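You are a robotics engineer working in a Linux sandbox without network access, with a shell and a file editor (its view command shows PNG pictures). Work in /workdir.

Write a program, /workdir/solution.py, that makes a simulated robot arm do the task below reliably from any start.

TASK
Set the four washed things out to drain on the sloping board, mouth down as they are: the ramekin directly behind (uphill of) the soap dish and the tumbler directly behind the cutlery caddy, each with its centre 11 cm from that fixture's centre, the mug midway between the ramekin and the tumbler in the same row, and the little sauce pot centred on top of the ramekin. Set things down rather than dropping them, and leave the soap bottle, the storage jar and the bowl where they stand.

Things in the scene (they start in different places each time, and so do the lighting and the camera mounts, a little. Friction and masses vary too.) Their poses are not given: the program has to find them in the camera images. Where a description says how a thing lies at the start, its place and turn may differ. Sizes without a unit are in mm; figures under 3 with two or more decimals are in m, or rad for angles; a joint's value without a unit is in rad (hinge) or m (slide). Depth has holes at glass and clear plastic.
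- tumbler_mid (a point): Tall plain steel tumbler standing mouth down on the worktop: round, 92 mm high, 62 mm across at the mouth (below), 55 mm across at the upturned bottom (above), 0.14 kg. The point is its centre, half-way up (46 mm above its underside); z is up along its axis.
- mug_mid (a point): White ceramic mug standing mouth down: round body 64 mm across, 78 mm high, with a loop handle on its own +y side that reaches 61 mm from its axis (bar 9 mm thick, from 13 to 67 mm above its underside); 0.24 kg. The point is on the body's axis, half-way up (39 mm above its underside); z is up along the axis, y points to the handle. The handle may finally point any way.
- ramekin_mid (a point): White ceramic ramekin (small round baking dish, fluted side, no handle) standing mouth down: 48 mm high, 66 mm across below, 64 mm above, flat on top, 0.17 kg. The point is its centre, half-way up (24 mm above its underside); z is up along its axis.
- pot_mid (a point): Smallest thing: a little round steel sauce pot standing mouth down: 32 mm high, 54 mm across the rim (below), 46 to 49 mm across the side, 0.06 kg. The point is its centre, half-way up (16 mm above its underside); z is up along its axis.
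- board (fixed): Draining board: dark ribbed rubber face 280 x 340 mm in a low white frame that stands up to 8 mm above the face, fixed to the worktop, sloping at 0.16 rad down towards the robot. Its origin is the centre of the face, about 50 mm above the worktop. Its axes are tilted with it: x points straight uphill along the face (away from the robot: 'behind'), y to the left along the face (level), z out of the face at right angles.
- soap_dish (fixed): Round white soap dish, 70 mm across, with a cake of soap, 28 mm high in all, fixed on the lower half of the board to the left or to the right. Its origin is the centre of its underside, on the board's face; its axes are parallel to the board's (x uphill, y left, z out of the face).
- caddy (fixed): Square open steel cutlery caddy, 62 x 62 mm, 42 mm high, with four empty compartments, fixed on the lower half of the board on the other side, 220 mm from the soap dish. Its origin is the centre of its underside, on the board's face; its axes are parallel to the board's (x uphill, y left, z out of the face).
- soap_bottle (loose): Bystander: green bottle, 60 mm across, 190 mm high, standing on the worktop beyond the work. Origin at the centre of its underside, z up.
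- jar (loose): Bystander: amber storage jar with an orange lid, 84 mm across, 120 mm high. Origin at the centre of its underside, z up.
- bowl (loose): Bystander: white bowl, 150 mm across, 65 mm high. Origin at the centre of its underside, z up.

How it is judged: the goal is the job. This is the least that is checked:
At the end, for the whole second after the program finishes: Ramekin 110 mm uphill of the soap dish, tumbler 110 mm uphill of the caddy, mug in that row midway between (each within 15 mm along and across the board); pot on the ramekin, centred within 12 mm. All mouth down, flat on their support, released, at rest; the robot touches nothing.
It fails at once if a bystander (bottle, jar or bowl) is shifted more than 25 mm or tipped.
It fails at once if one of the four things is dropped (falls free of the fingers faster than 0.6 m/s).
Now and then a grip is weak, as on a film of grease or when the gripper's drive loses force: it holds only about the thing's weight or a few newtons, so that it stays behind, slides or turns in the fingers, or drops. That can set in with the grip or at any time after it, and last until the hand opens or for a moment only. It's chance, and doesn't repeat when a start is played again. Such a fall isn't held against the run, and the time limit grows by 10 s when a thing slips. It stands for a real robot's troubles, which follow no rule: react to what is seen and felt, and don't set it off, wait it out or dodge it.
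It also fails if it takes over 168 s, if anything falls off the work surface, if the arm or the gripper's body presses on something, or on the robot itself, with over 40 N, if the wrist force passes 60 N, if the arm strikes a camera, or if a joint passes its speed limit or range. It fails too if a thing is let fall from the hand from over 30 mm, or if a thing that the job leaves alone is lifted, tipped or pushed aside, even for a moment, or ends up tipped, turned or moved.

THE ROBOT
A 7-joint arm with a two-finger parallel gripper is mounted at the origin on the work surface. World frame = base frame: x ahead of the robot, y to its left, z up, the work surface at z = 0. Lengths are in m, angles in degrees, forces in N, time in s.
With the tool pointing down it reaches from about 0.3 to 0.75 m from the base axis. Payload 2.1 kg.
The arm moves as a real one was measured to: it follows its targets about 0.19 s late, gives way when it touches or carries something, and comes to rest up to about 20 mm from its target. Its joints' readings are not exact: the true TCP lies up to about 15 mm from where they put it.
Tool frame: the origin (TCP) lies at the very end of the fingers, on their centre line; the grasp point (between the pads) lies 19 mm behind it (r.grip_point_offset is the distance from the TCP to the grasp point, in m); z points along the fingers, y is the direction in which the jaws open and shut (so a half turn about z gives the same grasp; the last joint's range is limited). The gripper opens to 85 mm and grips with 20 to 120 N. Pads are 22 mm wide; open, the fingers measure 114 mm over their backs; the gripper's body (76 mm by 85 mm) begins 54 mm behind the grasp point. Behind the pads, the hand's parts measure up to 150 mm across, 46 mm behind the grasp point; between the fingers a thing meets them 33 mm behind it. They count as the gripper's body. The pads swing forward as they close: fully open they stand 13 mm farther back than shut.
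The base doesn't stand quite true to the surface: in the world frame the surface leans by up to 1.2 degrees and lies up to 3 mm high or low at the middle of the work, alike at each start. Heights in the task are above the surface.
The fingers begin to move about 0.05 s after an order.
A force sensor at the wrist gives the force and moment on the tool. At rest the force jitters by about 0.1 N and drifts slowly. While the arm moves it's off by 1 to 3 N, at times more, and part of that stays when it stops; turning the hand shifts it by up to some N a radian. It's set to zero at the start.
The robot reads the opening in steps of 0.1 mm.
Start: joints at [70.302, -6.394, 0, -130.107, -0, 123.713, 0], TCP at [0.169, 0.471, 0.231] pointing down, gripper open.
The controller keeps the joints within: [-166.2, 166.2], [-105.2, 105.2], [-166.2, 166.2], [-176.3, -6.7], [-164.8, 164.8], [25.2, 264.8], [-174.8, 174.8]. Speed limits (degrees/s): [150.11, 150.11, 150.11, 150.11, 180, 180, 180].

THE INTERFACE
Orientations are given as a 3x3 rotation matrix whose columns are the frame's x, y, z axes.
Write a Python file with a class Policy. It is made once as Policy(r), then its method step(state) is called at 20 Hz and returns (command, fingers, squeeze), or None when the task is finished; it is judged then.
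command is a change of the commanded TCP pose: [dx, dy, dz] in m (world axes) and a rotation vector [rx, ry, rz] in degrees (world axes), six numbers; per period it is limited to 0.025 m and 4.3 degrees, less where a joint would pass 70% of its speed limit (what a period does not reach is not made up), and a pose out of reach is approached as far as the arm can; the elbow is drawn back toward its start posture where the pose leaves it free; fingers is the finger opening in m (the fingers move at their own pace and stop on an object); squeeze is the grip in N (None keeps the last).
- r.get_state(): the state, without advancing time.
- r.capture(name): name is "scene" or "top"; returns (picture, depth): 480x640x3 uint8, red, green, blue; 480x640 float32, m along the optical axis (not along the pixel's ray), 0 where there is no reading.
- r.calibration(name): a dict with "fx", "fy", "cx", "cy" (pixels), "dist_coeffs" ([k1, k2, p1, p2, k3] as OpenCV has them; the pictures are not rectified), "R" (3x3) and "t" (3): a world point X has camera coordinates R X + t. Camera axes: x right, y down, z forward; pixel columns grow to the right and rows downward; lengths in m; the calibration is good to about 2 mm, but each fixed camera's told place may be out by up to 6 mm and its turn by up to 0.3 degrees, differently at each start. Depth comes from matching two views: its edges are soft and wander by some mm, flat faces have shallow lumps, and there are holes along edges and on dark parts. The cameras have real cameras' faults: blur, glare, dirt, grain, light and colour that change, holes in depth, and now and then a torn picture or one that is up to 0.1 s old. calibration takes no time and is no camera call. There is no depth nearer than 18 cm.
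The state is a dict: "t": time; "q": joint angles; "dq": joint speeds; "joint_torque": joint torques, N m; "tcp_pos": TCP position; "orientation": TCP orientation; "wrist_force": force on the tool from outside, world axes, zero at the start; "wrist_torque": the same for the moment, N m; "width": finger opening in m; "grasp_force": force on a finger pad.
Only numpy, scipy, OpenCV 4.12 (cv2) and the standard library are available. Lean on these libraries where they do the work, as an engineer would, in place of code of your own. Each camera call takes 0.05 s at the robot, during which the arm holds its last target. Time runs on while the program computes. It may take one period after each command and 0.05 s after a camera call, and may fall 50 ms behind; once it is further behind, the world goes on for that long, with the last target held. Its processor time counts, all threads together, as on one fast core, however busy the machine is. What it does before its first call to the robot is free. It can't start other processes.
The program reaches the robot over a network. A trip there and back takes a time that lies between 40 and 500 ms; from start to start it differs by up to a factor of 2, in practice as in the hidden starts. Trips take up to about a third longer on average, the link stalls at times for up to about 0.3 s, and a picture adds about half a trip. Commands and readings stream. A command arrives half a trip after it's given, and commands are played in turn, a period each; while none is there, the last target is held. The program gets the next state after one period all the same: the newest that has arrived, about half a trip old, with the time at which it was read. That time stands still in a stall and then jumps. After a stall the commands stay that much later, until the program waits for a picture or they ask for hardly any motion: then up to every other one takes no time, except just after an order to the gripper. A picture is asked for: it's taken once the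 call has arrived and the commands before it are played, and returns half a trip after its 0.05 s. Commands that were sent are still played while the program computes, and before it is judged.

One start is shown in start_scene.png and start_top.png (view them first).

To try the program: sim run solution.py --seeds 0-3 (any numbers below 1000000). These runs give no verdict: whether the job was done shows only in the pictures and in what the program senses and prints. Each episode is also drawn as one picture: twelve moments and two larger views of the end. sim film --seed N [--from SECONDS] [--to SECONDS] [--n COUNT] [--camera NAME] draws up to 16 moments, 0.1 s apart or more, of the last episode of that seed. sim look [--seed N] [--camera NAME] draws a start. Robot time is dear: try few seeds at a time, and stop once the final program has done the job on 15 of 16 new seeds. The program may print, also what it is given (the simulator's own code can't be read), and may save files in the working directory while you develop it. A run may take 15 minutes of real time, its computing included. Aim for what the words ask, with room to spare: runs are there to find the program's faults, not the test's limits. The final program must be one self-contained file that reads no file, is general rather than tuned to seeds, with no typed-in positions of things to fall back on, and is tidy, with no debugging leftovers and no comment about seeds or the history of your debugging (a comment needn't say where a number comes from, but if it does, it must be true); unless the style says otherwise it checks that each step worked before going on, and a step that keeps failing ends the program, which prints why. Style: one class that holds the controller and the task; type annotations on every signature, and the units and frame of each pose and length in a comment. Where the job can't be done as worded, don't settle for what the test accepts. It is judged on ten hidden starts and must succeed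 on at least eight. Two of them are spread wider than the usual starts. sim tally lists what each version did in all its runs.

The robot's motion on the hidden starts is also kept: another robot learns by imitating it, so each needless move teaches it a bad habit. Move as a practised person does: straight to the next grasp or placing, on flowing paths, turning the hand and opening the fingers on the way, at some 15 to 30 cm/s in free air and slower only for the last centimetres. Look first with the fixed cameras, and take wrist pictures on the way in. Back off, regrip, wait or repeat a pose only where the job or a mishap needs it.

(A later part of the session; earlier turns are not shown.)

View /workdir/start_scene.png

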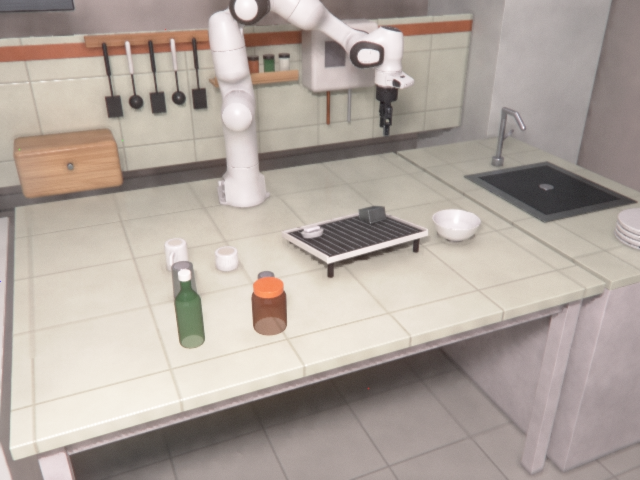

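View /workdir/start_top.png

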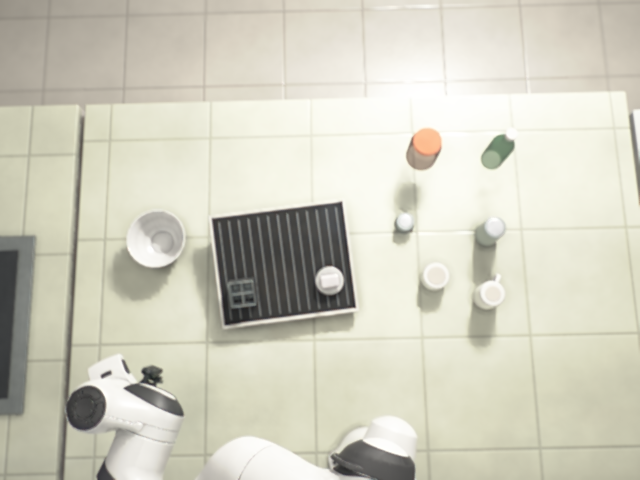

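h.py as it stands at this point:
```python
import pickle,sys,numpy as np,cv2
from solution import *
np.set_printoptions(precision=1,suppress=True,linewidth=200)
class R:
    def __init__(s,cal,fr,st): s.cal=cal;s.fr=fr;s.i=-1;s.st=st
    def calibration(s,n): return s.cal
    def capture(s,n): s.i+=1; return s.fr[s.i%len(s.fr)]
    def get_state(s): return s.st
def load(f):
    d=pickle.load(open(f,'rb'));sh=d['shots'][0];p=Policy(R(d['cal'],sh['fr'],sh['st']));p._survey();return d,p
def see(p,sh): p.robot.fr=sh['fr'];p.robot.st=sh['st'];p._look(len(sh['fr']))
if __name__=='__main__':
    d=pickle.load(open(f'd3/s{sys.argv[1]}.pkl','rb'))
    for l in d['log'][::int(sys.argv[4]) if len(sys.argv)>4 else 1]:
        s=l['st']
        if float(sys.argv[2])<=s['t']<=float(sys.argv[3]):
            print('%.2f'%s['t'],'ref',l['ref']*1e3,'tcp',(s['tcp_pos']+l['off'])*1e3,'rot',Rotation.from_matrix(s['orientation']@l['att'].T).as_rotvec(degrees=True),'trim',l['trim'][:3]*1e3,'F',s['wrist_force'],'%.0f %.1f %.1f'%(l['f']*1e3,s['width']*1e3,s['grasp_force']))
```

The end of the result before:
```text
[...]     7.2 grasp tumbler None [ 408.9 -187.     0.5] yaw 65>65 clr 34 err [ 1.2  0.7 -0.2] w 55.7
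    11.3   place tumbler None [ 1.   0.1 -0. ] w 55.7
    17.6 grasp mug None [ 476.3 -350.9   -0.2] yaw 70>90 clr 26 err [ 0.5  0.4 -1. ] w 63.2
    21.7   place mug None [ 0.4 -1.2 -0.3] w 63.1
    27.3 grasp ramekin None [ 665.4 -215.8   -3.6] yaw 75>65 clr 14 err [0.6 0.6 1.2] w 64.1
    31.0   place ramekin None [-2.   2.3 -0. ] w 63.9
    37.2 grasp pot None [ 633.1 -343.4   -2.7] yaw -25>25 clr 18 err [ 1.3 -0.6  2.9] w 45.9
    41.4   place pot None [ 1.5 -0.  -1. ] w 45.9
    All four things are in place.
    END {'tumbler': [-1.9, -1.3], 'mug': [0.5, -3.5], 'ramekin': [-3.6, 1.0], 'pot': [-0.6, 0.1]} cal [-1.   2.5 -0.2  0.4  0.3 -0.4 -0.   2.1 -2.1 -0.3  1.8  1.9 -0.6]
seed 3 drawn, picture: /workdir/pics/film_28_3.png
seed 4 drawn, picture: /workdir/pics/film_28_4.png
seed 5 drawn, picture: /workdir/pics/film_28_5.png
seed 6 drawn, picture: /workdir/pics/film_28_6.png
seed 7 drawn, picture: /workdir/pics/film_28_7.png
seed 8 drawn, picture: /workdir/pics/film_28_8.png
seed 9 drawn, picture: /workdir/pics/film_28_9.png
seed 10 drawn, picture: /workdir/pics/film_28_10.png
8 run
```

```bash
cd /workdir; mkdir -p r2; cp d3/s{3..10}.pkl r2; python3 h.py 4 17.3 19.6; sim film --seed 4 --from 17.6 --to 19.2 --n 12; cat > clr.py <<'E'
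from h import *
for f in sys.argv[1:]:
    d,p=load(f'd3/s{f}.pkl');L=d['log'];ev=d['ev'];out=[]
    X=np.array([l['st']['tcp_pos']+l['off'] for l in L]);Y=np.array([np.arctan2(l['st']['orientation'][1,0],l['st']['orientation'][0,0]) for l in L])
    def dist(a,b,parts,obs):
        if b<=a: return 99
        g=p._gaps(parts,Y[a:b],X[a:b],obs);v=X[a:b,2,None,None]+parts[:,3,None]-obs[:,3]
        return round(1e3*np.where((g>0)|(v>0),np.hypot(g.clip(0),v.clip(0)),np.maximum(g,v)).min())
    last=0;prev=p._obstacles(None);B=p._board_discs();B[:,3]+=.008
    for e in ev:
        if e[0]=='grasp':
            m=np.linalg.norm(X[last:e[2],:2]-X[last,:2],axis=1)>.02;a=last+m.argmax();out.append('%s go %d'%(e[1][:3],dist(a,e[2],HAND,np.r_[prev,B])));obs=e[3];g=e[2]
        if e[0]=='deliver': a=e[2]
        if e[0]=='placed':
            n=e[1];parts=np.r_[HAND,[[0,0,THINGS[n]['mouth'],-THINGS[n]['grip']]]];b=a+(np.linalg.norm(X[a:e[2],:2]-X[e[2],:2],axis=1)<.05).argmax() if e[2]>a else a
            out.append('carry %d brd %d |'%(dist(g,e[2],parts,obs),dist(a,b,parts,B)));last=e[2];prev=e[3]
    q=np.array([l['st']['q'] for l in L]);print(f,*out,'byst',(p.bystanders[:,2:]*1e3).round().ravel(),'q',q.min(0).round(),q.max(0).round())
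E
python3 clr.py {3..10}
```

View /workdir/pics/film_28_4.png

```text
17.32 ref [ 674.  -105.8   35.7] tcp [ 674.1 -106.6   34. ] rot [-1.4 -0.4  0.9] trim [1.5 2.9 1.6] F [ 2.  -1.3  0.1] 73 85.0 0.0
17.38 ref [ 674.  -105.8   35.7] tcp [ 674.1 -106.6   34. ] rot [-1.4 -0.5  0.9] trim [1.5 3.  1.6] F [ 1.9 -1.3  0.3] 69 85.0 0.0
17.43 ref [ 674.  -105.8   35.7] tcp [ 674.1 -106.6   34. ] rot [-1.4 -0.5  0.9] trim [1.4 3.  1.7] F [ 1.9 -1.3 -0. ] 65 85.0 0.0
17.48 ref [ 674.  -105.8   35.7] tcp [ 674.1 -106.5   34. ] rot [-1.4 -0.5  0.9] trim [1.4 3.  1.8] F [ 2.2 -1.3 -0. ] 61 83.6 0.0
17.53 ref [ 674.  -105.8   35.7] tcp [ 674.1 -106.5   34. ] rot [-1.4 -0.5  0.9] trim [1.4 3.  1.8] F [ 2.  -1.1  0. ] 38 78.7 0.0
17.58 ref [ 674.  -105.8   35.7] tcp [ 674.1 -106.5   34. ] rot [-1.4 -0.5  0.9] trim [1.4 3.  1.8] F [ 2.1 -1.2 -0.1] 38 74.7 0.0
17.62 ref [ 674.  -105.8   35.7] tcp [ 674.1 -106.5   34. ] rot [-1.4 -0.5  0.9] trim [1.4 3.  1.8] F [ 2.1 -1.3 -0.1] 38 71.7 0.0
17.68 ref [ 674.  -105.8   35.7] tcp [ 674.1 -106.5   34. ] rot [-1.4 -0.5  0.9] trim [1.4 3.  1.8] F [ 2.2 -1.2 -0. ] 38 66.7 0.0
17.73 ref [ 674.  -105.8   35.7] tcp [ 674.2 -106.5   34.1] rot [-1.4 -0.5  0.9] trim [1.4 3.1 1.9] F [-4.5  0.3 29.8] 38 62.8 26.5
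17.78 ref [ 674.  -105.8   36. ] tcp [ 674.9 -106.5   35.5] rot [-1.4 -0.6  0.9] trim [1.3 3.1 1.8] F [ 2.  -1.1 -1.2] 38 62.6 47.0
17.83 ref [ 674.  -105.8   36.7] tcp [ 675.  -106.5   35.8] rot [-1.4 -0.6  0.9] trim [1.2 3.1 1.7] F [ 2.5 -1.3 -1.4] 38 62.6 47.0
17.88 ref [ 674.  -105.8   38.1] tcp [ 674.8 -106.4   35.6] rot [-1.4 -0.6  0.9] trim [1.2 3.2 1.7] F [ 1.8 -1.  -1.9] 38 62.6 47.0
17.93 ref [ 674.  -105.8   40.5] tcp [ 674.6 -106.4   35.4] rot [-1.4 -0.6  0.9] trim [1.2 3.2 1.7] F [ 1.9 -1.  -1.8] 38 62.6 46.5
17.98 ref [ 674.  -105.8   43.9] tcp [ 674.4 -106.3   35.2] rot [-1.4 -0.5  0.9] trim [1.2 3.2 1.7] F [ 2.  -1.2 -2. ] 38 62.6 46.6
18.03 ref [ 674.  -105.8   48.5] tcp [ 674.4 -106.3   35.2] rot [-1.4 -0.5  0.9] trim [1.2 3.2 1.8] F [ 2.  -1.2 -2.1] 38 62.8 27.3
18.08 ref [ 674.1 -105.8   54.1] tcp [ 674.5 -106.3   35.2] rot [-1.4 -0.5  0.9] trim [1.2 3.2 1.8] F [ 2.1 -1.3 -1.8] 38 62.8 22.8
18.13 ref [ 674.1 -105.7   60.7] tcp [ 674.5 -106.2   35.2] rot [-1.4 -0.5  0.9] trim [1.2 3.3 1.8] F [ 2.  -1.3 -2. ] 38 62.8 22.0
18.18 ref [ 674.1 -105.7   68. ] tcp [ 674.6 -106.2   35.3] rot [-1.4 -0.5  0.9] trim [1.2 3.3 1.8] F [ 2.  -1.6 -2.1] 38 63.0 21.9
18.23 ref [ 674.1 -105.7   75.7] tcp [ 674.8 -106.2   35.7] rot [-1.4 -0.6  0.9] trim [1.1 3.3 1.8] F [ 2.2 -1.4 -2.6] 38 63.0 21.9
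18.28 ref [ 674.2 -105.7   83.7] tcp [ 675.4 -106.2   37. ] rot [-1.4 -0.7  0.9] trim [1.  3.3 1.8] F [ 1.9 -1.3 -3.3] 38 63.0 21.9
18.33 ref [ 674.2 -105.7   91.7] tcp [ 676.1 -106.2   39.1] rot [-1.4 -0.8  0.9] trim [0.8 3.4 1.8] F [ 2.6 -1.6 -3.7] 38 63.0 21.9
18.38 ref [ 674.2 -105.6   99.6] tcp [ 676.7 -106.3   42.3] rot [-1.5 -0.9  0.9] trim [0.7 3.4 1.8] F [ 1.8 -1.5 -3.2] 38 63.0 21.9
18.43 ref [ 674.  -105.1  107.3] tcp [ 677.2 -106.3   46.7] rot [-1.5 -0.9  0.9] trim [0.5 3.4 1.9] F [ 1.5 -1.  -2.7] 38 63.0 21.7
18.48 ref [ 673.4 -103.9  114.5] tcp [ 677.6 -106.4   51.4] rot [-1.5 -1.   0.8] trim [0.3 3.5 1.9] F [ 1.4 -0.7 -2.5] 38 63.0 21.2
18.53 ref [ 672.3 -101.7  121. ] tcp [ 678.2 -106.5   59.2] rot [-1.5 -1.   0.6] trim [0.  3.5 1.9] F [ 2.3 -1.4 -2.8] 38 62.8 19.6
18.58 ref [670.4 -98.  126.6] tcp [ 678.8 -106.6   67.1] rot [-1.4 -0.9  0.4] trim [-0.2  3.6  1.8] F [ 1.  -1.3 -2.9] 38 62.8 16.7
18.63 ref [667.7 -92.7 131.1] tcp [ 679.5 -106.8   75.9] rot [-1.4 -0.8  0. ] trim [-0.5  3.7  1.9] F [ 1.8 -0.7 -1.3] 38 62.8 11.2
18.68 ref [664.1 -85.7 134.4] tcp [ 680.3 -107.    85.4] rot [-1.3 -0.7 -0.4] trim [-0.8  3.8  1.8] F [ 1.  -0.4 -0.7] 38 59.0 0.0
18.73 ref [664.1 -85.7 134.4] tcp [ 681.  -107.2   95.4] rot [-1.4 -0.8 -0.5] trim [-0.8  3.8  1.8] F [ 2.6 -1.7  0.1] 85 51.5 0.0
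18.78 ref [664.1 -85.7 134.4] tcp [ 681.3 -107.1  105.4] rot [-1.3 -0.8 -0.5] trim [-0.8  3.8  1.8] F [ 1.7 -1.7 -1. ] 85 43.9 0.0
18.83 ref [664.1 -85.7 134.4] tcp [ 680.9 -106.6  114.8] rot [-1.3 -0.9 -0.5] trim [-0.8  3.8  1.8] F [ 2.7 -1.8 -0.1] 85 38.3 0.0
18.88 ref [664.1 -85.7 134.4] tcp [ 679.9 -105.5  123.4] rot [-1.3 -0.9 -0.5] trim [-0.8  3.8  1.8] F [ 1.6 -3.2  0.7] 85 38.1 0.0
18.93 ref [664.1 -85.7 134.4] tcp [ 679.  -103.5  131.1] rot [-1.3 -0.9 -0.3] trim [-0.8  3.8  1.8] F [ 2.6 -1.9  1.1] 85 38.1 0.0
18.98 ref [664.1 -85.7 134.4] tcp [ 677.9 -100.1  137.5] rot [-1.3 -1.1 -0.1] trim [-0.8  3.8  1.8] F [ 2.7 -2.8  1.2] 85 40.4 0.0
19.03 ref [664.1 -85.7 134.4] tcp [675.9 -95.4 142.1] rot [-1.3 -1.3  0.1] trim [-0.8  3.8  1.8] F [ 1.4 -1.1  1.3] 85 47.6 0.0
19.08 ref [664.1 -85.6 134.4] tcp [673.8 -90.3 144.8] rot [-1.3 -1.3  0.3] trim [-0.8  3.8  1.8] F [ 2.  -1.   0.8] 85 55.0 0.0
19.13 ref [663.9 -85.2 134.6] tcp [671.8 -85.9 145.6] rot [-1.2 -1.2  0.5] trim [-0.8  3.8  1.8] F [ 1.8 -0.3  0.5] 85 62.2 0.0
19.18 ref [663.5 -84.2 134.9] tcp [670.2 -83.2 145.1] rot [-1.2 -1.   0.6] trim [-0.8  3.8  1.8] F [2.2 0.  0.4] 85 68.1 0.0
19.23 ref [662.7 -82.2 135.7] tcp [668.2 -81.1 143.2] rot [-1.2 -0.7  0.7] trim [-0.8  3.8  1.8] F [ 1.8 -0.2  0.1] 85 76.1 0.0
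19.27 ref [661.4 -78.9 136.9] tcp [666.7 -80.6 141.5] rot [-1.2 -0.5  0.7] trim [-0.8  3.8  1.8] F [ 1.9 -0.6 -0.4] 85 81.5 0.0
19.33 ref [659.5 -74.  138.6] tcp [664.9 -80.6 139.6] rot [-1.1 -0.3  0.7] trim [-0.7  3.6  1.8] F [ 1.9 -1.8  0. ] 85 84.9 0.0
19.38 ref [656.9 -67.5 141. ] tcp [663.9 -80.6 138.6] rot [-1.2 -0.2  0.7] trim [-0.6  3.5  1.8] F [ 1.8 -1.4  0. ] 85 85.0 0.0
19.43 ref [653.7 -59.4 143.9] tcp [663.3 -80.7 138. ] rot [-1.2 -0.1  0.7] trim [-0.5  3.5  1.9] F [ 1.9 -1.3 -0.2] 85 85.0 0.0
19.48 ref [650.  -50.  147.3] tcp [663.  -80.8 137.8] rot [-1.2 -0.   0.6] trim [-0.5  3.5  1.9] F [ 2.  -1.3  0.1] 85 85.0 0.0
19.53 ref [645.9 -39.6 151.1] tcp [662.8 -80.8 137.7] rot [-1.2 -0.   0.5] trim [-0.5  3.5  1.9] F [ 2.1 -1.1  0.2] 85 85.0 0.0
19.58 ref [641.5 -28.6 155.1] tcp [662.6 -80.7 137.6] rot [-1.3  0.   0.3] trim [-0.5  3.5  1.9] F [ 2.2 -1.4 -0. ] 85 85.0 0.0
picture: /workdir/pics/part_1_4.png
3 tum go 29 carry 17 brd 23 | mug go 30 carry 24 brd 29 | ram go 29 carry 16 brd 33 | pot go 24 carry 3 brd 8 | byst [ 77.  62.  44. 128.  32. 198.] q [ -25.  -19.  -31. -148.   -9.  121. -123.] [ 70.  42.   8. -85.  11. 157.   0.]
4 tum go 33 carry 25 brd 31 | mug go 22 carry 16 brd 99 | ram go 27 carry 30 brd 25 | pot go 27 carry 2 brd 64 | mug go 16 carry 7 brd 46 | byst [ 77.  51.  41. 119.  32. 182.] q [ -43.  -15.  -38. -149.  -16.  109. -149.] [ 70.  42.  16. -80.   4. 157.   0.]
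5 ram go 34 carry 28 brd 27 | pot go 30 carry 2 brd 46 | mug go 28 carry 13 brd 38 | tum go 29 carry 25 brd 40 | byst [ 77.  52.  42. 124.  32. 187.] q [ -31.  -17.  -29. -150.  -12.  124. -125.] [ 70.  41.  10. -91.  11. 156.   0.]
6 ram go 29 carry 19 brd 32 | pot go 29 carry 4 brd 74 | mug go 28 carry 24 brd 40 | tum go 31 carry 14 brd 42 | byst [ 79.  58.  41. 130.  32. 193.] q [ -41.  -17.  -29. -149.  -17.  124. -100.] [ 70.  35.  18. -98.  11. 151.  14.]
7 tum go 29 carry 23 brd 42 | mug go 32 carry 19 brd 31 | ram go 30 carry 26 brd 29 | pot go 27 carry 0 brd 57 | byst [ 77.  53.  42. 127.  32. 192.] q [ -31.  -16.  -38. -147.  -16.  124. -148.] [ 70.  46.  16. -86.   4. 151.   0.]
8 ram go 29 carry 28 brd 30 | pot go 26 carry 2 brd 75 | mug go 29 carry 26 brd 48 | tum go 29 carry 15 brd 49 | byst [ 80.  56.  41. 122.  32. 191.] q [ -39.  -16.  -28. -150.  -13.  123. -109.] [ 70.  47.  15. -84.  11. 148.   0.]
9 ram go 29 carry 18 brd 30 | pot go 29 carry 2 brd 43 | mug go 28 carry 31 brd 45 | tum go 29 carry 22 brd 46 | byst [ 80.  52.  41. 121.  32. 188.] q [ -35.  -19.  -30. -151.  -10.  124. -127.] [ 70.  47.  11. -84.  11. 154.   0.]
10 tum go 29 carry 23 brd 41 | mug go 29 carry 34 brd 35 | ram go 18 carry 8 brd 69 | pot go 24 carry 2 brd 76 | byst [ 79.  53.  41. 115.  32. 186.] q [ -31.  -15.  -36. -151.  -11.  120. -108.] [ 70.  48.   8. -82.   7. 152.   0.]
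```

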